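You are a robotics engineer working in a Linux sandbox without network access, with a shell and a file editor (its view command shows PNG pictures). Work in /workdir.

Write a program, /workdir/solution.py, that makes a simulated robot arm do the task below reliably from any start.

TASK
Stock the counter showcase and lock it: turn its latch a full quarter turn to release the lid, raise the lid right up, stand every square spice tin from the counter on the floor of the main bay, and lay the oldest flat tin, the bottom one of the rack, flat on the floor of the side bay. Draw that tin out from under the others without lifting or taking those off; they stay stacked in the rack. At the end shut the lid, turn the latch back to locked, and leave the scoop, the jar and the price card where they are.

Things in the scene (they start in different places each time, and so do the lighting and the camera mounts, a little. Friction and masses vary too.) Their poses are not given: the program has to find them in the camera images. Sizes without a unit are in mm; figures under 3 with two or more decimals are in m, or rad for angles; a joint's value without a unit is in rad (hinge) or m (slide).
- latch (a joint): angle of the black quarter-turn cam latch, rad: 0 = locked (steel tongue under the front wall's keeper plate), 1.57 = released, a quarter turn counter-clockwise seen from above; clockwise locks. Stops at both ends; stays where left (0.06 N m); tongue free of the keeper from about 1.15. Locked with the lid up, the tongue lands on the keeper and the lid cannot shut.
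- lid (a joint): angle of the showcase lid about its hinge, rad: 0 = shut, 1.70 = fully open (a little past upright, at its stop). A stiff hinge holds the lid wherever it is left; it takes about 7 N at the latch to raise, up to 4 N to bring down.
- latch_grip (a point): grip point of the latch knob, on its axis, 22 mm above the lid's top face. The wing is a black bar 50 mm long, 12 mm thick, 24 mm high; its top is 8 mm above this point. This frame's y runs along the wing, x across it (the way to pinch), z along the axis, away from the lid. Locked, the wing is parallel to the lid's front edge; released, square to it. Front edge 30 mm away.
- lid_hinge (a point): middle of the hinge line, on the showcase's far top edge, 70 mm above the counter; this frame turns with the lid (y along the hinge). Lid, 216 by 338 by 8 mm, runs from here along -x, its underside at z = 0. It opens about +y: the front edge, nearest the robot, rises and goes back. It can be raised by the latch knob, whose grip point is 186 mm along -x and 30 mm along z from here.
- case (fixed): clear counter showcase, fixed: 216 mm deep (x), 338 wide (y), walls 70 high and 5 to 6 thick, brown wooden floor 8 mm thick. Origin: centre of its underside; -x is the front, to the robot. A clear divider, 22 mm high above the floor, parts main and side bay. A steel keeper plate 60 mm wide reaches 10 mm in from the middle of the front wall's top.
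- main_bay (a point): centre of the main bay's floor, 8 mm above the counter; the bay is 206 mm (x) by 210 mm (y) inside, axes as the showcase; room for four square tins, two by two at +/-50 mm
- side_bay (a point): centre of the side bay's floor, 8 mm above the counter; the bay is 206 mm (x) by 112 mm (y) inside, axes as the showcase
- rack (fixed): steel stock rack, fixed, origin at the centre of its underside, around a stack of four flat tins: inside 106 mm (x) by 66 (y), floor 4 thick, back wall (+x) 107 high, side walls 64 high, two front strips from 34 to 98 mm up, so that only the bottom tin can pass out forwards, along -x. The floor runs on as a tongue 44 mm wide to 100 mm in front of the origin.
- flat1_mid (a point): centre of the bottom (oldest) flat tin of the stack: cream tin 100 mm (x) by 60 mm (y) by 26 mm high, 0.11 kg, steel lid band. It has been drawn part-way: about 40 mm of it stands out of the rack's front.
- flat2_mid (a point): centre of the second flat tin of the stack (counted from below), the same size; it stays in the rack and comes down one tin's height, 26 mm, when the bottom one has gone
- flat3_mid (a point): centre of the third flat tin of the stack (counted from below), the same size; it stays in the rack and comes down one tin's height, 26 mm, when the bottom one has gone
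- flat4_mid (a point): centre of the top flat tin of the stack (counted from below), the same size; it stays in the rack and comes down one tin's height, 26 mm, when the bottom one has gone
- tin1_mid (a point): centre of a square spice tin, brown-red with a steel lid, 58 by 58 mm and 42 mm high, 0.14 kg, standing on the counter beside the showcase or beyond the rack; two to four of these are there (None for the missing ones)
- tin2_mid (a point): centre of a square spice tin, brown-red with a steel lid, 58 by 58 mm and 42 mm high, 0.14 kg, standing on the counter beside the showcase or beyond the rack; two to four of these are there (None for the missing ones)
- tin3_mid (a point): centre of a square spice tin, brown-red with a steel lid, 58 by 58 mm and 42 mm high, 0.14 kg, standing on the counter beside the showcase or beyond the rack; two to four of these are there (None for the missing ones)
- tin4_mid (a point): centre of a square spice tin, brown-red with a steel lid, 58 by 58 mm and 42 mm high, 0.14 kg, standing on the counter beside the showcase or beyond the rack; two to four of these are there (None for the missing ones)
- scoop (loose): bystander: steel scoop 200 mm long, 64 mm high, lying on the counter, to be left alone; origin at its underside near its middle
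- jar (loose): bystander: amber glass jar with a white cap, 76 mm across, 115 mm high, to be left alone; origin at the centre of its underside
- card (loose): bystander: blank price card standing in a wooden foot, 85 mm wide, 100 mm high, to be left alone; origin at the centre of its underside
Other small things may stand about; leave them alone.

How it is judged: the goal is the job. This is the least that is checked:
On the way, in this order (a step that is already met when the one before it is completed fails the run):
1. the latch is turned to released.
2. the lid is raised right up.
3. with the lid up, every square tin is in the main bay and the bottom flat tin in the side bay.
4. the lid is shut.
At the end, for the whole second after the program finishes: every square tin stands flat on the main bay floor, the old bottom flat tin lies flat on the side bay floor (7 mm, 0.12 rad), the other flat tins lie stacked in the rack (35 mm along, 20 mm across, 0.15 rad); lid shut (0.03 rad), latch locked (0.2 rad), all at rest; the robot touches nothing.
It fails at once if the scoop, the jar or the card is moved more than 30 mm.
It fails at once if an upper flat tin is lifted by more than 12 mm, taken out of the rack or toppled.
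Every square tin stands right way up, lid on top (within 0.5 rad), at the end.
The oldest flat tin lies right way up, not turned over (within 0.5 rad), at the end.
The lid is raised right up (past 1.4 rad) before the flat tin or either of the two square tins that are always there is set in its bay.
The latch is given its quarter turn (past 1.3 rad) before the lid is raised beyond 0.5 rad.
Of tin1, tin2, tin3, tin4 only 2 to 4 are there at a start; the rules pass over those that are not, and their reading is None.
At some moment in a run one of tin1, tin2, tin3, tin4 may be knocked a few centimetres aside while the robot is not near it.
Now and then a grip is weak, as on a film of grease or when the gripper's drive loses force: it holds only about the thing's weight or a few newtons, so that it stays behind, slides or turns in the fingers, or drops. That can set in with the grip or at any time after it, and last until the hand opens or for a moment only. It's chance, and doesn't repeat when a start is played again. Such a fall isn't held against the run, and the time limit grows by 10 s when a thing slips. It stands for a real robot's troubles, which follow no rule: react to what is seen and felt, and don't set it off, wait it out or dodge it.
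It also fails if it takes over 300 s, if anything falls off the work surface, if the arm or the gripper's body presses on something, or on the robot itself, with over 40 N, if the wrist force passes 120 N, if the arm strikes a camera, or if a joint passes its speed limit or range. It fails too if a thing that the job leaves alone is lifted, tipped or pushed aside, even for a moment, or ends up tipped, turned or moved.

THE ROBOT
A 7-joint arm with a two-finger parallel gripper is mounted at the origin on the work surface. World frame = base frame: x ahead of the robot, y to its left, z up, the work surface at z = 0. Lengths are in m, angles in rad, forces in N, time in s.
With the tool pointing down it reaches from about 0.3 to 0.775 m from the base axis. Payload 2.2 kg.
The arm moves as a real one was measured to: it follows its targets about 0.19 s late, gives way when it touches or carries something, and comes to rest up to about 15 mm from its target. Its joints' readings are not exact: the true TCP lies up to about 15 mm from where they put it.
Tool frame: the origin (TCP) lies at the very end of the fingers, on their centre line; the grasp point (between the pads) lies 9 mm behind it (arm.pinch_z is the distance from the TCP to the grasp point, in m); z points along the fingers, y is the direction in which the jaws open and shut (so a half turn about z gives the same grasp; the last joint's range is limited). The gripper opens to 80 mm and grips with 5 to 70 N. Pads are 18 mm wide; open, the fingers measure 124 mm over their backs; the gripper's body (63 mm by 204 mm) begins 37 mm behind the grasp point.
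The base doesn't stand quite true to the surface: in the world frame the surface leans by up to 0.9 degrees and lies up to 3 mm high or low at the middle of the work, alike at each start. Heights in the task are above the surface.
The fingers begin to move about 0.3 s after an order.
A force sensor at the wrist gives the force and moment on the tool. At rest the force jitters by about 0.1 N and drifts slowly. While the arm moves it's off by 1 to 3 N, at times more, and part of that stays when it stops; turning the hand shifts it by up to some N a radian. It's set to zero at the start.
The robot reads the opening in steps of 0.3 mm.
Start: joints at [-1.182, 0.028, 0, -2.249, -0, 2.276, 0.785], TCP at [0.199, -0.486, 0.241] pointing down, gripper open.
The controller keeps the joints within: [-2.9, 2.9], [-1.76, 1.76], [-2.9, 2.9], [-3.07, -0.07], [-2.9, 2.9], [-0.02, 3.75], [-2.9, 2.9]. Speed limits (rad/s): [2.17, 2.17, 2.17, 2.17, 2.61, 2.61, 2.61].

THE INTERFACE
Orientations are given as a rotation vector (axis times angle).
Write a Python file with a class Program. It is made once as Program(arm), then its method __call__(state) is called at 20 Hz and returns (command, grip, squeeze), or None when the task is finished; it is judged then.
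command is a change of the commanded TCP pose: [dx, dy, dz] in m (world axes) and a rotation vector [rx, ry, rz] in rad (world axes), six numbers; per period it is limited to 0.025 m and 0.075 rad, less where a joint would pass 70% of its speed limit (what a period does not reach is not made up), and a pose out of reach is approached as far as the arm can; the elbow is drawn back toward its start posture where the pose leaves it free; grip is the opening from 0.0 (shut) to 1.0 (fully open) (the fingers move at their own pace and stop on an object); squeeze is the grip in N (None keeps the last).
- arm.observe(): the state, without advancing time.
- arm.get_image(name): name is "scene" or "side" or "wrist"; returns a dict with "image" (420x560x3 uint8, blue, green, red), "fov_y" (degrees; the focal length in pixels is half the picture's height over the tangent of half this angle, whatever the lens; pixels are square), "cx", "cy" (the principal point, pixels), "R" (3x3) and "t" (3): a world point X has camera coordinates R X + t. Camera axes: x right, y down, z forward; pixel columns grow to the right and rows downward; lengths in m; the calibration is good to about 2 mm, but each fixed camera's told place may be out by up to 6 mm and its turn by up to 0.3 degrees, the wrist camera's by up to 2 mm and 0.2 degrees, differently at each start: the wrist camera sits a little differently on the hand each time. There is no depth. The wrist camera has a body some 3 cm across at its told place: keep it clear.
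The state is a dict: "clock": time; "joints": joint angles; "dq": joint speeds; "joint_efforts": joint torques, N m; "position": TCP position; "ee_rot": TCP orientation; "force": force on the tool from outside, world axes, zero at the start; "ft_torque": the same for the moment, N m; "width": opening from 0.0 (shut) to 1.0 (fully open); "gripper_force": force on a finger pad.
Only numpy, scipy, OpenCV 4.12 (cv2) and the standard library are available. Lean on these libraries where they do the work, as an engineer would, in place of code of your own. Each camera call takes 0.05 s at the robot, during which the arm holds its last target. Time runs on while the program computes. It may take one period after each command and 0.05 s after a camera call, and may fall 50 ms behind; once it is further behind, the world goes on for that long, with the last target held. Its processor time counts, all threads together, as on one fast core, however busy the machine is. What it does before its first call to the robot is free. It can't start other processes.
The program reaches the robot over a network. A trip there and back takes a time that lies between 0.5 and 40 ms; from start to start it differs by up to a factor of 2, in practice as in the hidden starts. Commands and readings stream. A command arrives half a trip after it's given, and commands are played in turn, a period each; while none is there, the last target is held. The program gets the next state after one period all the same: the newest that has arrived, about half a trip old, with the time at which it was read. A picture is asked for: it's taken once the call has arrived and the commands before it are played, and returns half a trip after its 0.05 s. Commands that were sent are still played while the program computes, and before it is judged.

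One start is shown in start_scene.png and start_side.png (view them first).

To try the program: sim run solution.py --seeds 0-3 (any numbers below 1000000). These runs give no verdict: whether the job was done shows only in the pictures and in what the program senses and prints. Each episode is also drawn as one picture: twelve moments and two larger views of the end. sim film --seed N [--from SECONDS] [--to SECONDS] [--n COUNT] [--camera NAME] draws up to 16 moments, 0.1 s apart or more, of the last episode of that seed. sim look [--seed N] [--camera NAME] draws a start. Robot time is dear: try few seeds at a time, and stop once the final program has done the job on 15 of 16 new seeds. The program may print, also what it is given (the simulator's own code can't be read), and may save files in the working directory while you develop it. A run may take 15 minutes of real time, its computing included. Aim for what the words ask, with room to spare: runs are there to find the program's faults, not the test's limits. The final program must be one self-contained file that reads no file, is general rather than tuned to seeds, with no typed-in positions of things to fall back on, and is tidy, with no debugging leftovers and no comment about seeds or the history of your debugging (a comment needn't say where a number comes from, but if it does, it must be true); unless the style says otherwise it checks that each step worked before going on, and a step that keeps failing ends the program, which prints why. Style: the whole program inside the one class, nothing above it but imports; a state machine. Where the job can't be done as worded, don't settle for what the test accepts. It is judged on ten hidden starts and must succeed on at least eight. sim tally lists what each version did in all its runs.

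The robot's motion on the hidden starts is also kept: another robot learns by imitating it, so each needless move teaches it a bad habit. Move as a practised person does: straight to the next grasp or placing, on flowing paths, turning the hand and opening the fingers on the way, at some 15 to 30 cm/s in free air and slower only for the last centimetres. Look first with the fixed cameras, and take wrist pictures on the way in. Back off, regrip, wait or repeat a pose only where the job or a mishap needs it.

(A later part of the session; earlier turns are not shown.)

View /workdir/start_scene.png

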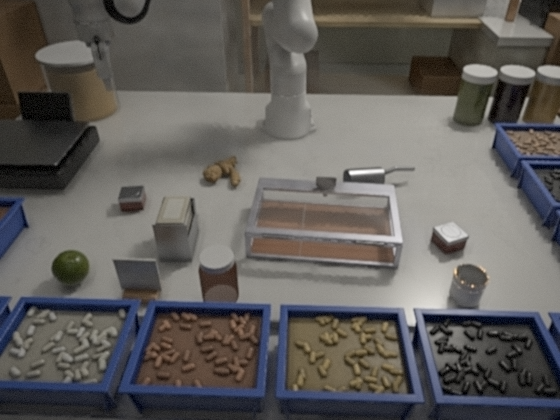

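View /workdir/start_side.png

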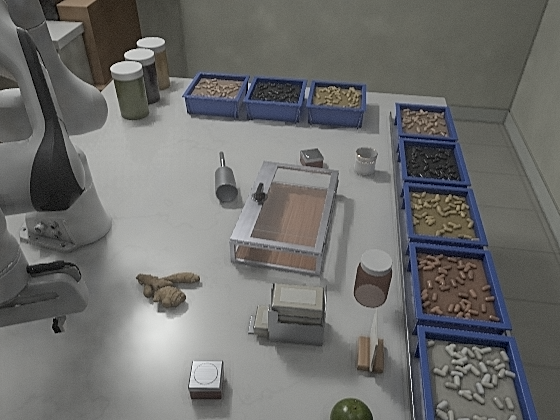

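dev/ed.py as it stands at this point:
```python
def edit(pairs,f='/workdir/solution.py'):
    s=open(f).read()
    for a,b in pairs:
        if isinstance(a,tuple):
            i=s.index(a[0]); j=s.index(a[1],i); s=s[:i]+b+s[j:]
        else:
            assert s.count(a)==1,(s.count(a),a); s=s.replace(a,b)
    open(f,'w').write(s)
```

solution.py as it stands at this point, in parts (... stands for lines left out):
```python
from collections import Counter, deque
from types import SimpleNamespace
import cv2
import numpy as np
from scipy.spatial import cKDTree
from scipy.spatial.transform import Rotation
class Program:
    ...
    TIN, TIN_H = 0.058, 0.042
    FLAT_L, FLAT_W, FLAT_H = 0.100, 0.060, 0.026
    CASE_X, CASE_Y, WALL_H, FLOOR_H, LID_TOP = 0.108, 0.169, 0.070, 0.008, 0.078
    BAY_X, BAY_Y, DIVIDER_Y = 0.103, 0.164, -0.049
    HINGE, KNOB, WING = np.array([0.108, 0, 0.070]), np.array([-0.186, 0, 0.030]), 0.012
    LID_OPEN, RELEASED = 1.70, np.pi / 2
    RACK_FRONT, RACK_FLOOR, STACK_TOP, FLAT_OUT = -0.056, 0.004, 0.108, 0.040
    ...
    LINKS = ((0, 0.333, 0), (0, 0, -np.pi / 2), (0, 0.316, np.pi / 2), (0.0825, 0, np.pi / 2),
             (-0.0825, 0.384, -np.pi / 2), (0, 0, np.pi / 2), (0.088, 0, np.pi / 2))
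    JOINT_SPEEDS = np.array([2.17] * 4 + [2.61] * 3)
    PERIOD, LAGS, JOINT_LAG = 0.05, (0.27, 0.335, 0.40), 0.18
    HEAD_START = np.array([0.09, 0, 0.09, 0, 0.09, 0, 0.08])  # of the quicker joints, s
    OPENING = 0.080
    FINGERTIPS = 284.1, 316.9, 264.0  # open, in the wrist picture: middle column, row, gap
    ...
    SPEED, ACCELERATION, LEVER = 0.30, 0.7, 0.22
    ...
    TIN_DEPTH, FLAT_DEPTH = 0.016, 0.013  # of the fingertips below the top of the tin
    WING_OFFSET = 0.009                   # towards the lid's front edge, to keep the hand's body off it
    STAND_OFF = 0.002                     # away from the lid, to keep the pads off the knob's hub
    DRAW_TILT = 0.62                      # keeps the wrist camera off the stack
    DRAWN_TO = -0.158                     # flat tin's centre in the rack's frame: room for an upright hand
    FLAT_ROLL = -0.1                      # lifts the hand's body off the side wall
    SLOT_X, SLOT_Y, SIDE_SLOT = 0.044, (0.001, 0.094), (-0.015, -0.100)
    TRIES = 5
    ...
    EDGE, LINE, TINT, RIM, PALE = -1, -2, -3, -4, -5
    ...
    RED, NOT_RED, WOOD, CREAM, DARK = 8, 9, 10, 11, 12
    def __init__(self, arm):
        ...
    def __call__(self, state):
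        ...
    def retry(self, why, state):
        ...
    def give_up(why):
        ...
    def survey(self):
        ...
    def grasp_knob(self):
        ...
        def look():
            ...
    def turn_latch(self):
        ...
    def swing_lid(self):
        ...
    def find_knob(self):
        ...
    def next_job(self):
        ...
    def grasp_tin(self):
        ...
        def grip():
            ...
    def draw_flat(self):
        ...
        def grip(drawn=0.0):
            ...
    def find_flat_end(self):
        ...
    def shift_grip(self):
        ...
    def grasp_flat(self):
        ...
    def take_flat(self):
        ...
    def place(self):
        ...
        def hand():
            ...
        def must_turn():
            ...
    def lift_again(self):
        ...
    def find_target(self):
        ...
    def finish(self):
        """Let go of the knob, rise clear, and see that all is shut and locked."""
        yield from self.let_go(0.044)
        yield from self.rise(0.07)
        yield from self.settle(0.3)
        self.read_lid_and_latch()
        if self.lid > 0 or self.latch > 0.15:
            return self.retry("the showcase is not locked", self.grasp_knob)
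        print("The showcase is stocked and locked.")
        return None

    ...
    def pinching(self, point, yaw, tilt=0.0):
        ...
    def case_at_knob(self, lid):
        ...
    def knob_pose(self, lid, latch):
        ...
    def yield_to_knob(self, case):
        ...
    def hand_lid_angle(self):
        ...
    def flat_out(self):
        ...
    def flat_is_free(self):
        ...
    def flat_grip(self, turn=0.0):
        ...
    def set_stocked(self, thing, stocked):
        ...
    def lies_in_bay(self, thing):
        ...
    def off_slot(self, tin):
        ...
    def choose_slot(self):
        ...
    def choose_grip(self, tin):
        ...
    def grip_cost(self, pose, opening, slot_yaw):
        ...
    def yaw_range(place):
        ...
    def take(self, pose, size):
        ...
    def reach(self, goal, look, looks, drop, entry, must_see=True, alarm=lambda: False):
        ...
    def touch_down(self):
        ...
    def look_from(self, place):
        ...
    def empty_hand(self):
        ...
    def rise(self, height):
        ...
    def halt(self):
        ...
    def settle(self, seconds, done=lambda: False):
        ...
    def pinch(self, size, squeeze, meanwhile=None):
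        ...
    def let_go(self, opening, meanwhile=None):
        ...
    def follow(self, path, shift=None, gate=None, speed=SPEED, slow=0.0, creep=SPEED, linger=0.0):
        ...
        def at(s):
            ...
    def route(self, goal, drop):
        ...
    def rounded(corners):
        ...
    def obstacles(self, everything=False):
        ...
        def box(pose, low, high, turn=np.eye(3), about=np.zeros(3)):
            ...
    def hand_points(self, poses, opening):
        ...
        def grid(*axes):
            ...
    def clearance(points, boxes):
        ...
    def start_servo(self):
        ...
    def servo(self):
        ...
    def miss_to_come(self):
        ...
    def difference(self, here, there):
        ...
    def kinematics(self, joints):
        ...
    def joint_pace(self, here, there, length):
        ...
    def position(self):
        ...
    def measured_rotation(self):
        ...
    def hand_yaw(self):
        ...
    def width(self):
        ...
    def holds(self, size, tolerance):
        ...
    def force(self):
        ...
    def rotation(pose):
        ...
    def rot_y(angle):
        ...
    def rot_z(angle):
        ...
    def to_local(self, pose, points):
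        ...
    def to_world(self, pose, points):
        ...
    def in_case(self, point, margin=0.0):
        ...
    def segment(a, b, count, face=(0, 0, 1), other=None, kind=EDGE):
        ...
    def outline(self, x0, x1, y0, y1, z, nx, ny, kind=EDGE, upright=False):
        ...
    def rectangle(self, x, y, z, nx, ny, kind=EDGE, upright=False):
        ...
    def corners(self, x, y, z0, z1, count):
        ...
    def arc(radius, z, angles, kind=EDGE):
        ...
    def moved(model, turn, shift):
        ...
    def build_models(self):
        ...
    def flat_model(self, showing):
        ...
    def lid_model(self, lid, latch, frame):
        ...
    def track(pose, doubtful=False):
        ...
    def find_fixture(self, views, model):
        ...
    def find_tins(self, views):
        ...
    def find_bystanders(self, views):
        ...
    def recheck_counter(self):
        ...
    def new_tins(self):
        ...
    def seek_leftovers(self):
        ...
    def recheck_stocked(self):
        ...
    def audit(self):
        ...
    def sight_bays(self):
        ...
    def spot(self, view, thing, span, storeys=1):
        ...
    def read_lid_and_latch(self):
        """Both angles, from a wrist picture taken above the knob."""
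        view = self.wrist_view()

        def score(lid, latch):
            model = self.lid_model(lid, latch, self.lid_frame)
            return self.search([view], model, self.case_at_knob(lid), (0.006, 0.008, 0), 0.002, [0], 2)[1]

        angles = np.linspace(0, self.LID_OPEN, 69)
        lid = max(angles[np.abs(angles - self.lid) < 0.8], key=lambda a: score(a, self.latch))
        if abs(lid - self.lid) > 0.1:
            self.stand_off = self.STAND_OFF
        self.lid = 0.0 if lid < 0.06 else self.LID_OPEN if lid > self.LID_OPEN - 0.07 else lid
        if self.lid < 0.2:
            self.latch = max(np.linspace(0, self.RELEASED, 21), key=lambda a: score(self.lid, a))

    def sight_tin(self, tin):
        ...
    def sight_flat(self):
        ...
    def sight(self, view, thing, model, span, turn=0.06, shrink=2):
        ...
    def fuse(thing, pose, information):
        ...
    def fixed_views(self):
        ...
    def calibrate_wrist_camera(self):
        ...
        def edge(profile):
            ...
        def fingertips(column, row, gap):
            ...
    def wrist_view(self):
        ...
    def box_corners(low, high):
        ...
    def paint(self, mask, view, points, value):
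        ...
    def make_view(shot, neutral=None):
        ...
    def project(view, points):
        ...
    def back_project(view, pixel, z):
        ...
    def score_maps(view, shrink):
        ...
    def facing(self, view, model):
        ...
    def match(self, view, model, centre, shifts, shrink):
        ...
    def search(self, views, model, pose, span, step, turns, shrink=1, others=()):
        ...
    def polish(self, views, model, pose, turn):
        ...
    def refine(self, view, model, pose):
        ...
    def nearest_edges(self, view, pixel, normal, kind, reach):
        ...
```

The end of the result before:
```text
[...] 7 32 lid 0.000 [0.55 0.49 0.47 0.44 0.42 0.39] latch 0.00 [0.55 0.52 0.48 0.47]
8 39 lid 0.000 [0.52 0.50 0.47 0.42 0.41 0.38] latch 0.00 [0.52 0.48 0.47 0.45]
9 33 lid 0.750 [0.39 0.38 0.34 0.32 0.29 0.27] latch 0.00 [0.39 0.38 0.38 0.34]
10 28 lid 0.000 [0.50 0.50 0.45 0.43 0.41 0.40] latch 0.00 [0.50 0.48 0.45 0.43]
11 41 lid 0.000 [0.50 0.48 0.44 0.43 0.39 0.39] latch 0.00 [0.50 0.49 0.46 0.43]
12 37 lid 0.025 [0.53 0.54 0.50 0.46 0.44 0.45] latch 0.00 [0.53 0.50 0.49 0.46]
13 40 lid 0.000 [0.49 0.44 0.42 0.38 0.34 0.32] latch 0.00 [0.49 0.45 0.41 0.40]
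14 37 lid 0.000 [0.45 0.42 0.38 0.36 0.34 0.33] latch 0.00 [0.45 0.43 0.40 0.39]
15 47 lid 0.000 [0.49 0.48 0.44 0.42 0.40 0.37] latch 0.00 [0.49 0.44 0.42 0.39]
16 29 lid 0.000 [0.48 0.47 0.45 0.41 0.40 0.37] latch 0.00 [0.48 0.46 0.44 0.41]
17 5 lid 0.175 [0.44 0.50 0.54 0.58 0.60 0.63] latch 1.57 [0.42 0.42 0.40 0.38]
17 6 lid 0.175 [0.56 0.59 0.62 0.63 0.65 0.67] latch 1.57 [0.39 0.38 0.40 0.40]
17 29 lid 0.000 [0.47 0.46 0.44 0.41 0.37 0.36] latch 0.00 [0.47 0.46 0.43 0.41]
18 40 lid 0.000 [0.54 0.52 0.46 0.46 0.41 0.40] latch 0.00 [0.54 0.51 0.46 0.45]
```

```bash
cd /workdir/dev; cat > e14.py <<'E'
from ed import edit
edit([
("""        angles = np.linspace(0, self.LID_OPEN, 69)
        lid = max(angles[np.abs(angles - self.lid) < 0.8], key=lambda a: score(a, self.latch))
""","""        angles = np.linspace(0, self.LID_OPEN, 69)
        below_hand = [a for a in angles if self.knob_pose(a, self.latch)[2] < self.position()[2] - 0.02]
        lid = max(below_hand, key=lambda a: score(a, self.latch), default=self.lid)
"""),
("self.latch > 0.15:","self.latch > 0.2:"),
])
E
python3 e14.py; cd ..; awk 'length>125' solution.py | wc -l; wc -l solution.py; sed -n 1,690p solution.py | head -c 29000
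```

```bash
cd /workdir; awk 'length>120{print NR": "$0}' solution.py; python3 -m pyflakes solution.py 2>&1 | head
```

```text
12
1317 solution.py
from collections import Counter, deque
from types import SimpleNamespace

import cv2
import numpy as np
from scipy.spatial import cKDTree
from scipy.spatial.transform import Rotation


class Program:
    """Stocks the showcase and locks it.

    A state machine: each state is a generator that yields once per control period and returns
    the next state, or None to end. States move a reference pose, which servo() makes the arm follow.

    A hand pose is (x, y, z, yaw, tilt, roll) of the TCP: at zero angles the fingers point down with
    the wrist camera on the +x side, and tilt swings the fingertips towards the camera's side.
    A thing's pose is (x, y, z, yaw) of the centre of its underside.
    """

    # Sizes of things
    TIN, TIN_H = 0.058, 0.042
    FLAT_L, FLAT_W, FLAT_H = 0.100, 0.060, 0.026
    CASE_X, CASE_Y, WALL_H, FLOOR_H, LID_TOP = 0.108, 0.169, 0.070, 0.008, 0.078
    BAY_X, BAY_Y, DIVIDER_Y = 0.103, 0.164, -0.049
    HINGE, KNOB, WING = np.array([0.108, 0, 0.070]), np.array([-0.186, 0, 0.030]), 0.012
    LID_OPEN, RELEASED = 1.70, np.pi / 2
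    RACK_FRONT, RACK_FLOOR, STACK_TOP, FLAT_OUT = -0.056, 0.004, 0.108, 0.040

    # The arm: modified Denavit-Hartenberg rows (a, d, alpha), speed limits, and its lag
    LINKS = ((0, 0.333, 0), (0, 0, -np.pi / 2), (0, 0.316, np.pi / 2), (0.0825, 0, np.pi / 2),
             (-0.0825, 0.384, -np.pi / 2), (0, 0, np.pi / 2), (0.088, 0, np.pi / 2))
    JOINT_SPEEDS = np.array([2.17] * 4 + [2.61] * 3)
    PERIOD, LAGS, JOINT_LAG = 0.05, (0.27, 0.335, 0.40), 0.18
    HEAD_START = np.array([0.09, 0, 0.09, 0, 0.09, 0, 0.08])  # of the quicker joints, s
    OPENING = 0.080
    FINGERTIPS = 284.1, 316.9, 264.0  # open, in the wrist picture: middle column, row, gap

    # Motion: a radian of turning counts as LEVER metres of path
    SPEED, ACCELERATION, LEVER = 0.30, 0.7, 0.22

    # Grips and places
    TIN_DEPTH, FLAT_DEPTH = 0.016, 0.013  # of the fingertips below the top of the tin
    WING_OFFSET = 0.009                   # towards the lid's front edge, to keep the hand's body off it
    STAND_OFF = 0.002                     # away from the lid, to keep the pads off the knob's hub
    DRAW_TILT = 0.62                      # keeps the wrist camera off the stack
    DRAWN_TO = -0.158                     # flat tin's centre in the rack's frame: room for an upright hand
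    FLAT_ROLL = -0.1                      # lifts the hand's body off the side wall
    SLOT_X, SLOT_Y, SIDE_SLOT = 0.044, (0.001, 0.094), (-0.015, -0.100)
    TRIES = 5

    # Kinds of model feature. Edges: any step, a thin line, a step in colour, the outline of
    # a dark thing, and the outline of a pale patch.
    EDGE, LINE, TINT, RIM, PALE = -1, -2, -3, -4, -5
    # Colours, numbered as their score maps.
    RED, NOT_RED, WOOD, CREAM, DARK = 8, 9, 10, 11, 12

    def __init__(self, arm):
        self.arm = arm
        self.build_models()
        self.activity = self.survey()
        self.failures = Counter()
        self.state = self.ref = None
        self.opening, self.squeeze = self.OPENING, 20.0
        self.bias, self.expected_bias, self.error, self.hold_back = np.zeros((4, 6))
        self.neutral = None
        self.rest_force = np.zeros(3)
        self.in_contact = False
        self.history = deque(maxlen=12)
        self.lid, self.latch, self.stand_off = 0.0, 0.0, self.STAND_OFF
        self.tins, self.stocked, self.unchecked = [], [], []
        self.flat_stocked = self.closing = False
        self.target = self.held = None

    def __call__(self, state):
        self.state = state
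        if self.ref is None:
            self.start_servo()
        while self.activity is not None:
            try:
                next(self.activity)
                return self.servo(), self.opening / self.OPENING, self.squeeze
            except StopIteration as finished:
                self.activity = finished.value and finished.value()
        return None

    def retry(self, why, state):
        """Go to a state after a mishap, or end the program if the same one keeps happening."""
        self.failures[why, id(self.target)] += 1
        if self.failures[why, id(self.target)] >= self.TRIES:
            return self.give_up(f"{why}, {self.TRIES} times")
        print(f"{self.state['clock']:.1f} s: {why}; trying again.")
        return state

    @staticmethod
    def give_up(why):
        print(f"Giving up: {why}.")

    # ----------------------------------------------------------------- states

    def survey(self):
        """Find everything with the fixed cameras."""
        yield
        views = self.fixed_views()
        self.calibrate_wrist_camera()
        case, case_scores = self.find_fixture(views, self.case_far)
        rack, rack_scores = self.find_fixture(views, self.rack_far)
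        if case_scores.mean() < 0.5 or rack_scores.mean() < 0.4:
            return self.retry("the showcase or the rack is not to be seen", self.survey)
        self.case_seen, self.rack = case, rack
        # The joint readings err differently from place to place, so the showcase is tracked
        # separately at the shut lid's knob, at the open lid's knob, and in the bays.
        self.case_shut, self.case_open, self.case = self.track(case), self.track(case), self.track(case)
        self.flat = self.track(np.r_[self.to_world(rack, (-self.FLAT_OUT, 0, self.RACK_FLOOR)), rack[3]])
        self.tins = [self.track(pose) for pose in self.find_tins(views)]
        if not 2 <= len(self.tins) <= 4:
            return self.retry("two to four square tins are not to be seen", self.survey)
        self.bystanders = cKDTree(self.find_bystanders(views))
        return self.grasp_knob

    def grasp_knob(self):
        """Pinch the latch's wing: by sight on the shut lid, and on the raised lid where the hand left it."""
        shut, model, audit = self.lid == 0, self.lid_model(0, self.latch, self.strip_near), self.audit()

        def look():
            return self.sight(self.wrist_view(), self.case_shut, model, (0.018, 0.018, 0.012), 0.025)

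        self.opening = 0.044
        looks, drop, entry = ((0.12, 0.08), 0.07, 0.025) if shut else ((), 0.055, 0.032)
        arrived = yield from self.reach(lambda: self.knob_pose(self.lid, self.latch), look, looks, drop, entry,
                                        must_see=shut, alarm=lambda: next(audit, False))
        if self.closing and self.target:
            self.closing = False
            return self.retry("a tin is not in its bay", self.find_target)
        if shut and not self.closing:
            self.case_open.pose = self.case.pose = self.case_shut.pose
        if not arrived or not (yield from self.pinch(self.WING, 10)):
            if not shut:
                self.stand_off += -0.008 if self.width() < self.WING else 0.006
            return self.retry("the latch knob was missed", self.find_knob)
        self.yield_to_knob(self.case_shut if self.lid < self.LID_OPEN / 2 else self.case_open)
        self.squeeze, self.stand_off = 30, self.STAND_OFF
        return self.swing_lid if self.latch == self.RELEASED else self.turn_latch

    def turn_latch(self):
        """Turn the wing against its stop: to locked once the lid has been shut, else to released."""
        locking = self.closing and self.lid == 0
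        goal, beyond = (0.0, -0.05) if locking else (self.RELEASED, 0.05)
        press = self.ref - self.knob_pose(self.lid, self.latch)
        self.in_contact = True
        path = [self.knob_pose(self.lid, a) + press for a in np.linspace(self.latch, goal + beyond, 30)]
        for _ in self.follow(path):
            yield
        yield from self.settle(0.6, lambda: abs(self.hand_yaw() - self.ref[3] + beyond) < 0.03)
        self.latch = np.clip(self.hand_yaw() - self.case_shut.pose[3] + np.pi / 2, 0, self.RELEASED)
        if abs(self.latch - goal) > 0.12 or not self.holds(self.WING, 0.003):
            return self.retry("the latch did not turn fully", self.find_knob)
        self.latch = goal
        self.yield_to_knob(self.case_shut)
        return self.finish if locking else self.swing_lid

    def swing_lid(self):
        """Carry the knob round the hinge to the lid's stop; the wing pivots between the pads."""
        goal, way = (0.0, -1) if self.closing else (self.LID_OPEN, 1)
        self.in_contact = True
        path = [self.ref] + [self.knob_pose(a, self.RELEASED) for a in np.linspace(self.lid, goal + 0.13 * way, 40)[3:]]
        at_stop = False
        for _ in self.follow(path, speed=0.22, slow=0.035, creep=0.04, linger=0.4):
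            yield
            if not self.holds(self.WING, 0.005):
                return self.retry("the knob slipped from the fingers", self.find_knob)
            self.lid = np.clip(self.hand_lid_angle(), 0, self.LID_OPEN)
            resistance = -way * self.force() @ self.rot_z(self.case.pose[3]) @ (np.sin(self.lid), 0, np.cos(self.lid))
            at_stop = abs(self.lid - goal) < 0.06 and resistance > (9 if self.closing else 13)
            if at_stop or np.linalg.norm(self.force()) > 35:
                break
        if not at_stop:
            return self.retry("the lid did not reach its stop", self.find_knob)
        self.lid = goal
        if self.closing:
            self.ref[:3] = self.expected[:3]
            return self.turn_latch
        # Across the jaws the hand is at the wing for certain; the other ways it may have slid.
        miss = (self.position() - self.knob_pose(goal, self.RELEASED)[:3]).clip((-0.003, -0.02, -0.008), (0.003, 0.02, 0.008))
        self.case_open.pose = self.case_open.pose + np.r_[miss, 0]
        yield from self.let_go(0.044)
        return self.next_job()

    def find_knob(self):
        """After a mishap: let go, rise, and look how lid and latch stand."""
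        yield from self.let_go(0.044)
        yield from self.rise(0.07)
        yield from self.settle(0.4)
        self.read_lid_and_latch()
        return self.grasp_knob

    def next_job(self):
        """Square tins first, ending near the rack: the hand needs their room to draw the flat one."""
        if self.tins:
            self.target = max(self.tins, key=lambda tin: np.linalg.norm(tin.pose[:2] - self.rack[:2]))
            self.slot = self.choose_slot()
            if self.slot is None:
                self.target = max(self.stocked, key=self.off_slot)
                self.set_stocked(self.target, False)
                self.slot = self.choose_slot()
            return self.grasp_tin if self.slot else self.give_up("the main bay has no room")
        if not self.flat_stocked:
            self.target = self.flat
            return self.grasp_flat if self.flat_is_free() else self.draw_flat
        self.target, self.closing = None, True
        return self.grasp_knob

    def grasp_tin(self):
        tin = self.target
        tin.pose[2], tin.spread = tin.pose[2] or self.case.pose[2], self.track(tin.pose).spread
        cost, turn, depth, self.opening = self.choose_grip(tin)
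        if cost == np.inf:
            return self.give_up("there is no room for the hand to grip a square tin")

        def grip():
            return np.r_[tin.pose[:3] + (0, 0, self.TIN_H - depth), tin.pose[3] + turn, 0, 0]

        arrived = yield from self.reach(grip, lambda: self.sight_tin(tin), (0.16, 0.105), 0.08, depth + 0.008)
        if not arrived or not (yield from self.pinch(self.TIN, 50, self.recheck_stocked)):
            return self.retry("a square tin was missed", self.find_target)
        self.slot = self.choose_slot()
        if self.slot is None:
            return self.retry("the main bay has no room", self.find_target)
        self.take(tin.pose, (self.TIN, self.TIN, self.TIN_H))
        return self.place

    def draw_flat(self):
        """Pinch the bottom tin's free end and slide it out, righting the hand as the rack falls behind."""
        def grip(drawn=0.0):
            tilt = np.interp(self.flat_out() - drawn, (self.DRAWN_TO, -0.055), (0, self.DRAW_TILT))
            point = self.to_world(self.flat.pose, (0.012 - self.FLAT_L / 2, 0, 0.018))
            return self.pinching(point - drawn * self.rot_z(self.rack[3])[:, 0], self.flat.pose[3], tilt)

        self.opening = self.OPENING
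        self.flat.pose[2] = self.case.pose[2] + self.RACK_FLOOR
        self.flat.spread = np.diag([0.012, 0.012, 0.003, 0.02]) ** 2
        arrived = yield from self.reach(grip, self.sight_flat, (0.13, 0.09), 0.06, 0.03)
        if not arrived or not (yield from self.pinch(self.FLAT_W, 20)):
            return self.retry("the flat tin's end was missed", self.find_flat_end)
        self.in_contact = False
        start, distance = self.flat_out(), self.flat_out() - self.DRAWN_TO
        path = np.array([grip(drawn) for drawn in np.linspace(0, distance + 0.004, 30)])
        sink = np.interp(np.linspace(start, self.DRAWN_TO, 30), (-0.15, -0.11), (self.RACK_FLOOR, 0))
        path[:, 2] -= sink - sink[0]
        for _ in self.follow(path, speed=0.14, linger=0.15):
            yield
            if np.linalg.norm(self.force()) > 25:
                self.halt()
                return self.retry("the flat tin stuck", self.find_flat_end)
            if not self.holds(self.FLAT_W, 0.006):
                return self.retry("the flat tin stayed behind", self.find_flat_end)
        self.flat.pose = self.flat.pose - np.r_[self.rot_z(self.rack[3])[:2, 0] * distance, sink[-1] - sink[0], 0]
        self.flat.spread += np.diag([0.01, 0.005, 0.005, 0.05]) ** 2
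        yield from self.let_go(0.076)
        self.sight(self.wrist_view(), self.flat, self.flat_near, (0.021, 0.009, 0.009), shrink=4)
        if not self.flat_is_free():
            return self.retry("the flat tin stayed behind", self.find_flat_end)
        return self.shift_grip

    def find_flat_end(self):
        """After a mishap at the rack: let go, rise in front of it, and look how far out the flat tin is."""
        yield from self.empty_hand()
        yield from self.look_from(self.to_world(self.rack, (self.DRAWN_TO, 0, 0.16)))
        self.flat.pose = np.r_[self.to_world(self.rack, (-0.1, 0, self.case.pose[2] + self.RACK_FLOOR)), self.rack[3]]
        self.flat.spread = np.diag([0.06, 0.02, 0.003, 0.06]) ** 2
        if not self.sight(self.wrist_view(), self.flat, self.flat_model(0.036), (0.081, 0.027, 0.003)):
            return self.retry("the flat tin's end is not to be seen", self.find_flat_end)
        return self.next_job()

    def shift_grip(self):
        """Slide the open fingers to the flat tin's middle, where it will hang level."""
        for _ in self.follow([self.ref, self.flat_grip()], speed=0.12):
            yield
        return (yield from self.take_flat())

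    def grasp_flat(self):
        """Pick the flat tin up from above, when it lies free."""
        self.opening, self.flat.spread = 0.074, self.track(self.flat.pose).spread
        cost, turn = min((self.grip_cost(self.flat_grip(turn), self.opening, 0), turn) for turn in (0, np.pi, -np.pi))
        if cost == np.inf:
            return self.give_up("there is no room for the hand to grip the flat tin")
        if not (yield from self.reach(lambda: self.flat_grip(turn), self.sight_flat, (0.13, 0.09), 0.06, 0.022)):
            return self.retry("the flat tin was missed", self.find_target)
        return (yield from self.take_flat())

    def take_flat(self):
        if not (yield from self.pinch(self.FLAT_W, 50)):
            return self.retry("the flat tin was missed", self.find_target)
        self.take(self.flat.pose, (self.FLAT_L, self.FLAT_W, self.FLAT_H))
        self.slot = (*self.SIDE_SLOT, 0.0)
        return self.place

    def place(self):
        """Carry the tin in the hand to its slot, and lower it until the floor is felt."""
        held, thing, turn = self.held, self.target, self.slot[2]
        roll = self.FLAT_ROLL if thing is self.flat else 0.0

        def hand():
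            pose = np.r_[0, 0, 0, self.case.pose[3] + turn, 0, roll]
            floor = self.to_world(self.case.pose, (*self.slot[:2], self.FLOOR_H + abs(roll) * held.size[1] / 2))
            pose[:3] = floor - self.rotation(pose).apply(held.offset)
            return pose

        def must_turn():
            return self.slot[2] > turn

        self.case.spread = np.diag([0.007, 0.007, 0.001, 0.003]) ** 2
        if not self.stocked:
            self.case.pose[2] = (self.case.pose[2] + thing.pose[2]) / 2
        arrived = yield from self.reach(hand, self.sight_bays, (0.16, 0.1), 0.075, 0.045, must_see=False, alarm=must_turn)
        arrived = arrived and (yield from self.touch_down())
        thing.pose = np.r_[self.position() + self.measured_rotation().apply(held.offset), self.hand_yaw()]
        if not self.holds(held.size[1], 0.008):
            self.held = None
            return self.retry("a tin slipped from the fingers", self.find_target)
        if must_turn():
            return self.retry("a tin's slot is blocked", self.place)
        if not arrived:
            return self.retry("a tin met something on its way down", self.lift_again)
        self.held = None
        self.case.pose[2] += np.clip(self.position()[2] - hand()[2], -0.005, 0.005) / 2
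        thing.pose[2] = self.case.pose[2] + self.FLOOR_H
        self.set_stocked(thing, True)
        self.unchecked.append(thing)
        yield from self.let_go(held.size[1] + 0.010, self.recheck_counter if self.tins or thing is not self.flat else self.seek_leftovers)
        return self.next_job()

    def lift_again(self):
        """The way down was blocked: lift the tin until the slot shows past it, and look for room again."""
        self.in_contact = False
        lookout = np.r_[self.ref[:2] - 0.015 * self.rot_z(self.ref[3])[:2, 0], self.case.pose[2] + 0.22, self.ref[3:]]
        for _ in self.follow([self.ref, lookout], linger=0.3):
            yield
        self.recheck_stocked()
        self.sight_bays()
        if self.target is not self.flat:
            self.slot = self.choose_slot() or self.slot
        return self.place

    def find_target(self):
        """After a mishap: let go, rise over where the tin should be, and look where it has got to."""
        thing = self.target
        yield from self.empty_hand()
        for height, span in ((0.17, 0.1), (0.22, 0.15)):
            x, y, _ = self.to_local(self.case.pose, thing.pose[:3])
            clear_of_lid = min(x, -0.02) if abs(y) < 0.29 else x
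            yield from self.look_from(self.to_world(self.case.pose, (clear_of_lid, y, height)))
            if self.spot(self.wrist_view(), thing, span, storeys=2):
                self.set_stocked(thing, self.lies_in_bay(thing))
                return self.next_job()
            if thing.doubtful:
                self.tins = [tin for tin in self.tins if tin is not thing]
                return self.next_job()
            if thing is not self.flat:
                thing.pose = next(iter(self.new_tins()), thing.pose)
        return self.give_up("a tin is lost or has tumbled; it is not to be seen right way up")

    def finish(self):
        """Let go of the knob, rise clear, and see that all is shut and locked."""
        yield from self.let_go(0.044)
        yield from self.rise(0.07)
        yield from self.settle(0.3)
        self.read_lid_and_latch()
        if self.lid > 0 or self.latch > 0.2:
            return self.retry("the showcase is not locked", self.grasp_knob)
        print("The showcase is stocked and locked.")
        return None

    # ------------------------------------------------------ grips and places

    def pinching(self, point, yaw, tilt=0.0):
        """The hand pose that has its grasp point at the given point."""
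        pose = np.r_[point, yaw, tilt, 0]
        pose[:3] += self.rotation(pose).apply((0, 0, self.arm.pinch_z))
        return pose

    def case_at_knob(self, lid):
        share = np.clip(lid / self.LID_OPEN, 0, 1)
        return (1 - share) * self.case_shut.pose + share * self.case_open.pose

    def knob_pose(self, lid, latch):
        case = self.case_at_knob(lid)
        point = self.HINGE + self.rot_y(lid) @ (self.KNOB + self.rot_z(latch) @ (0, self.WING_OFFSET, self.stand_off))
        return self.pinching(self.to_world(case, point), case[3] - np.pi / 2 + latch)

    def yield_to_knob(self, case):
        """The pinched wing has drawn the hand to where it really is, across the jaws."""
        across = self.measured_rotation().apply((0, 1, 0)) * (1, 1, 0)
        slip = -across * (across @ self.error[:3])
        case.pose = case.pose + np.r_[slip, 0]
        self.ref = self.ref + np.r_[slip, 0, 0, 0]

    def hand_lid_angle(self):
        """The lid's angle, from where the hand that holds its knob is."""
        x, _, z = self.to_local(self.case_at_knob(self.lid), self.position() + (0, 0, self.arm.pinch_z)) - self.HINGE
        return np.arctan2(z, -x) - np.arctan2(self.KNOB[2] + self.STAND_OFF, self.WING_OFFSET - self.KNOB[0])

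    def flat_out(self):
        """Where the flat tin's centre is along the rack's x."""
        return self.to_local(self.rack, self.flat.pose[:3])[0]

    def flat_is_free(self):
        x, y, _ = self.to_local(self.rack, self.flat.pose[:3])
        return x < self.DRAWN_TO + 0.012 or abs(y) > 0.06

    def flat_grip(self, turn=0.0):
        """At the flat tin's middle, or just short of it if that would bring the camera to the rack."""
        short = self.flat_out() - self.DRAWN_TO
        point = self.to_world(self.flat.pose, (-short * (0 < short < 0.012), 0, self.FLAT_H - self.FLAT_DEPTH))
        return np.r_[point, self.flat.pose[3] + turn, 0, 0]

    def set_stocked(self, thing, stocked):
        if thing is self.flat:
            self.flat_stocked = stocked
            return
        self.tins, self.stocked = ([tin for tin in tins if tin is not thing] for tins in (self.tins, self.stocked))
        (self.stocked if stocked else self.tins).append(thing)

    def lies_in_bay(self, thing):
        """Whether a tin is on the floor of its own bay, and not propped on a wall, the divider or another tin."""
        half = (self.FLAT_L / 2, self.FLAT_W / 2) if thing is self.flat else (self.TIN / 2, self.TIN / 2)
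        corners = self.box_corners((-1, -1, 0), (1, 1, 0)) * (*half, 0)
        x, y, z = self.to_local(self.case.pose, self.to_world(thing.pose, corners)).T
        low, high = (-self.BAY_Y, self.DIVIDER_Y) if thing is self.flat else (self.DIVIDER_Y, self.BAY_Y)
        overhang = max(np.abs(x).max() - self.BAY_X, low - y.min(), y.max() - high)
        gaps = [np.hypot(*(tin.pose - thing.pose)[:2]) for tin in self.stocked if tin is not thing]
        return bool(overhang < 0.012 and z[0] < 0.032 and min(gaps, default=1) > 0.05)

    def off_slot(self, tin):
        x, y, _ = self.to_local(self.case.pose, tin.pose[:3])
        return np.hypot(abs(x) - self.SLOT_X, np.abs(y - np.array(self.SLOT_Y)).min())

    def choose_slot(self):
        """Where the target goes, as (x, y, hand's yaw) in the showcase's frame: one of two by two slots,
        or the nearest free place to it. The far row is used only if the near one won't do, and is
        filled with the wrist camera turned away from the open lid."""
        slots = [np.array([x, y]) for x in (-self.SLOT_X, self.SLOT_X) for y in self.SLOT_Y]
        taken = np.zeros((240, 240), np.uint8)
        corner = np.array([-0.12, -0.06])
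        for tin in self.stocked:
            square = self.box_corners((-1, -1, 0), (1, 1, 0)) * (self.TIN / 2 + np.sqrt(tin.spread[0, 0]))
            outline = self.to_local(self.case.pose, self.to_world(tin.pose, square))[:, :2]
            cv2.fillConvexPoly(taken, cv2.convexHull(np.rint((outline - corner) * 1000).astype(np.int32)), 1)
            slots.pop(np.linalg.norm(slots - outline.mean(0), axis=1).argmin())
        if not slots:
            return None
        near = [slot for slot in slots if slot[0] < 0]
        row = [slot for slot in slots if slot[0] > 0 and len(self.tins) > len(near)] or near
        slot = min(row, key=lambda s: abs(s[1] - self.to_local(self.case.pose, self.target.pose[:3])[1]))
        x, y = np.meshgrid(*(np.arange(240) / 1000 + c for c in corner))
        inside = (x > -0.066 + 0.008 * (y < 0.068)) & (x < 0.052) & (y > -0.011) & (y < 0.101)
        for gap, fingers in ((0.008, 0.022), (0.005, 0.018), (0.005, 0.005)):
            tin, jaws = (round((self.TIN + 2 * margin) * 1000) | 1 for margin in (gap, fingers))
            blocked = cv2.dilate(taken, np.ones((tin, tin))) | cv2.dilate(taken, np.ones((jaws, 27)))
            distance = np.where(inside & (blocked == 0), np.hypot(x - slot[0], y - slot[1]), 1)
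            best = np.unravel_index(distance.argmin(), distance.shape)
            if distance[best] < 0.045:
                return x[best], y[best], np.pi if x[best] > 0 else 0.0
        return None

    def choose_grip(self, tin):
        """The cheapest grip of a square tin: its cost, which way round, how deep and how wide."""
        options = []
        for turn in (np.arange(-3, 4) + round((self.ref[3] - tin.pose[3]) / (np.pi / 2))) * np.pi / 2:
            for depth, opening, cost in ((self.TIN_DEPTH, self.OPENING, 0), (self.TIN_DEPTH - 0.004, self.OPENING, 0.4),
                                         (self.TIN_DEPTH - 0.004, 0.068, 1.5)):
                pose = np.r_[tin.pose[:3] + (0, 0, self.TIN_H - depth), tin.pose[3] + turn, 0, 0]
                options.append((cost + self.grip_cost(pose, opening, self.slot[2]), turn, depth, opening))
        return min(options)

    def grip_cost(self, pose, opening, slot_yaw):
        """Turning of the hand on the way there and on to the slot, and want of room at the grip."""
        low, high = self.yaw_range(pose)
        turning = abs(pose[3] - self.ref[3]), abs(pose[3] - self.case.pose[3] - slot_yaw)
        points = self.hand_points(pose[None], opening)
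        room, loose_room = self.clearance(points, self.obstacles())[0], self.bystanders.query(points[0])[0].min()
        if room < -0.003 or not low < pose[3] < high:
            return np.inf
        return sum(turning) + 0.3 * max(turning) + 400 * max(0.014 - room, 0) + 150 * max(0.03 - loose_room, 0)

    @staticmethod
    def yaw_range(place):
        """The yaws that the last joint gives the hand at a place."""
        return np.pi / 4 + np.arctan2(place[1], place[0]) + np.array([-2.6, 2.6])

    def take(self, pose, size):
        """Note how a tin sits in the hand; the jaws have centred it."""
        offset = self.measured_rotation().inv().apply(pose[:3] - self.position()) * (1, 0, 1)
        self.held = SimpleNamespace(offset=offset, size=size)
        self.target.doubtful = False

    # ----------------------------------------------------------------- moves

    def reach(self, goal, look, looks, drop, entry, must_see=True, alarm=lambda: False):
        """Go to goal() by a clear path that ends with a straight drop; whether it got there. Calls look() at
        the given distances from it and steers by the result. Enters the last `entry` metres only when lined up."""
        path = self.route(goal(), drop)
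        looks, seen, spare_looks, waited = list(looks), not must_see, 3, 0
        shift, gate = np.zeros(6), SimpleNamespace(at=entry, shut=True)
        self.in_contact = False
        for left, steered in self.follow(path, shift, gate, slow=0.012, creep=0.035 if self.held else 0.07):
            if left > entry + 0.01:
                self.rest_force += 0.25 * self.force()
            yield
            if self.held and not self.holds(self.held.size[1], 0.008) or alarm():
                return False
            if np.linalg.norm(self.force()) > (8 if np.linalg.norm(self.ref - path[0]) > 0.04 or left < 0.05 else 20):
                self.halt()
                return np.linalg.norm(self.position() - goal()[:3]) < (0.015 if self.held else 0.006)
            waiting = gate.shut and left < entry + 0.002
            waited += bool(waiting)
            if looks and np.linalg.norm(self.position() - goal()[:3]) < looks[0] and left < looks[0] + 0.05:
                looks.pop(0)
                seen = look() or seen
            elif waiting and not looks and not seen:
                if not spare_looks:
                    return False
                spare_looks -= 1
                seen = look()
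            shift[:] = goal() - path[-1]
            askew = np.linalg.norm(0.5 * self.error[:2] + self.miss_to_come()[:2] + (shift - steered)[:2])
            if seen and (waited > 25 or not looks and left < entry + 0.015 and askew < 0.008):
                gate.shut = False
        return True

    def touch_down(self):
        """Sink until the floor takes the tin's weight."""
        self.in_contact = True
        for _ in range(30):
            if self.force()[2] > 3:
                return True
            self.ref[2] -= 0.0008
            yield
        return False

    def look_from(self, place):
        """Bring the hand to rest at a place, pointing down."""
        pose = np.r_[place, np.clip(self.
```

```text
184:         miss = (self.position() - self.knob_pose(goal, self.RELEASED)[:3]).clip((-0.003, -0.02, -0.008), (0.003, 0.02, 0.008))
315:         arrived = yield from self.reach(hand, self.sight_bays, (0.16, 0.1), 0.075, 0.045, must_see=False, alarm=must_turn)
330:         yield from self.let_go(held.size[1] + 0.010, self.recheck_counter if self.tins or thing is not self.flat else self.seek_leftovers)
606:         bend = np.linalg.norm(np.diff(legs[:, :3] / lengths[:, None], axis=0), axis=1) * 2 / (lengths[1:] + lengths[:-1])
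850:         return np.vstack([self.segment((*a, z), (*b, z), n, out if upright else (0, 0, 1), out if kind == self.PALE else None, kind)
897:                 wing.append(line((-0.004, side * 0.0248, z), (0.004, side * 0.0248, z), 4, (0, side, 0), (0, 0, up), self.RIM))
898:                 wing += [line((side * 0.006, end * 0.012, z), (side * 0.006, end * 0.024, z), 4, (side, 0, 0), (0, 0, up), self.RIM)
900:             wing += [line((side * 0.006, end * 0.025, -0.014), (side * 0.006, end * 0.025, 0.006), 4, (side, 0, 0), (0, end, 0), self.RIM)
902:         self.knob_near = np.vstack([*wing, hub, self.arc(0.021, -0.019, flanks), self.arc(0.011, -0.016, flanks, self.DARK)])
906:             line((-0.004, 0.025, 0.007), (0.004, 0.025, 0.007), 8, (0, 1, 0)), line((-0.004, -0.0245, 0.0075), (0.004, -0.0245, 0.0075), 8),
922:             ring(a - 0.0017, b - 0.0015, self.FLAT_H, 20, 12, self.PALE), ring(0.035, 0.018, self.FLAT_H, 20, 10, self.PALE),
973:         known = [(self.case_seen, (-0.118, -0.18, 0), (0.118, 0.18, 0.09)), (self.rack, (-0.11, -0.045, 0), (0, 0.045, 0.04)),
996:                 pose, score = self.search([view], self.tin_far, start, (0.08, 0.08, 0), 0.005, np.arange(-3, 3) * np.pi / 12, 1, others)
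1003:         return [pose for pose in self.find_tins(self.fixed_views()) if all(np.hypot(*(pose - k)[:2]) > 0.045 for k in known)]
1048:             if self.target is not self.flat and self.search([view], self.tin_near, before, (0.006, 0.006, 0.004), 0.002, [0], 2)[1] < 0.6:
1091:         pose, score = self.search([view], self.tin_near, tin.pose, (0.018, 0.018, 0.009), 0.003, np.arange(-2, 3) * 0.07, 2)
1094:             pose, score = self.search([view], self.tin_near, tin.pose, (0.07, 0.07, 0), 0.004, np.arange(-5, 5) * np.pi / 20, 2, others)
1135:         """The counter's colour, and how far the camera is from its told place, from where it sees the open fingertips."""
1289:             slopes = np.array([((self.project(view, seen[:, :3] + 1e-4 * m) - pixel) * normal).sum(1) for m in moves]).T / 1e-4
1313:         ranked = inner * (inner >= response[:, 2:]) * (inner >= response[:, :-2]) * np.exp(-0.5 * (steps[1:-1] / reach) ** 2)
```

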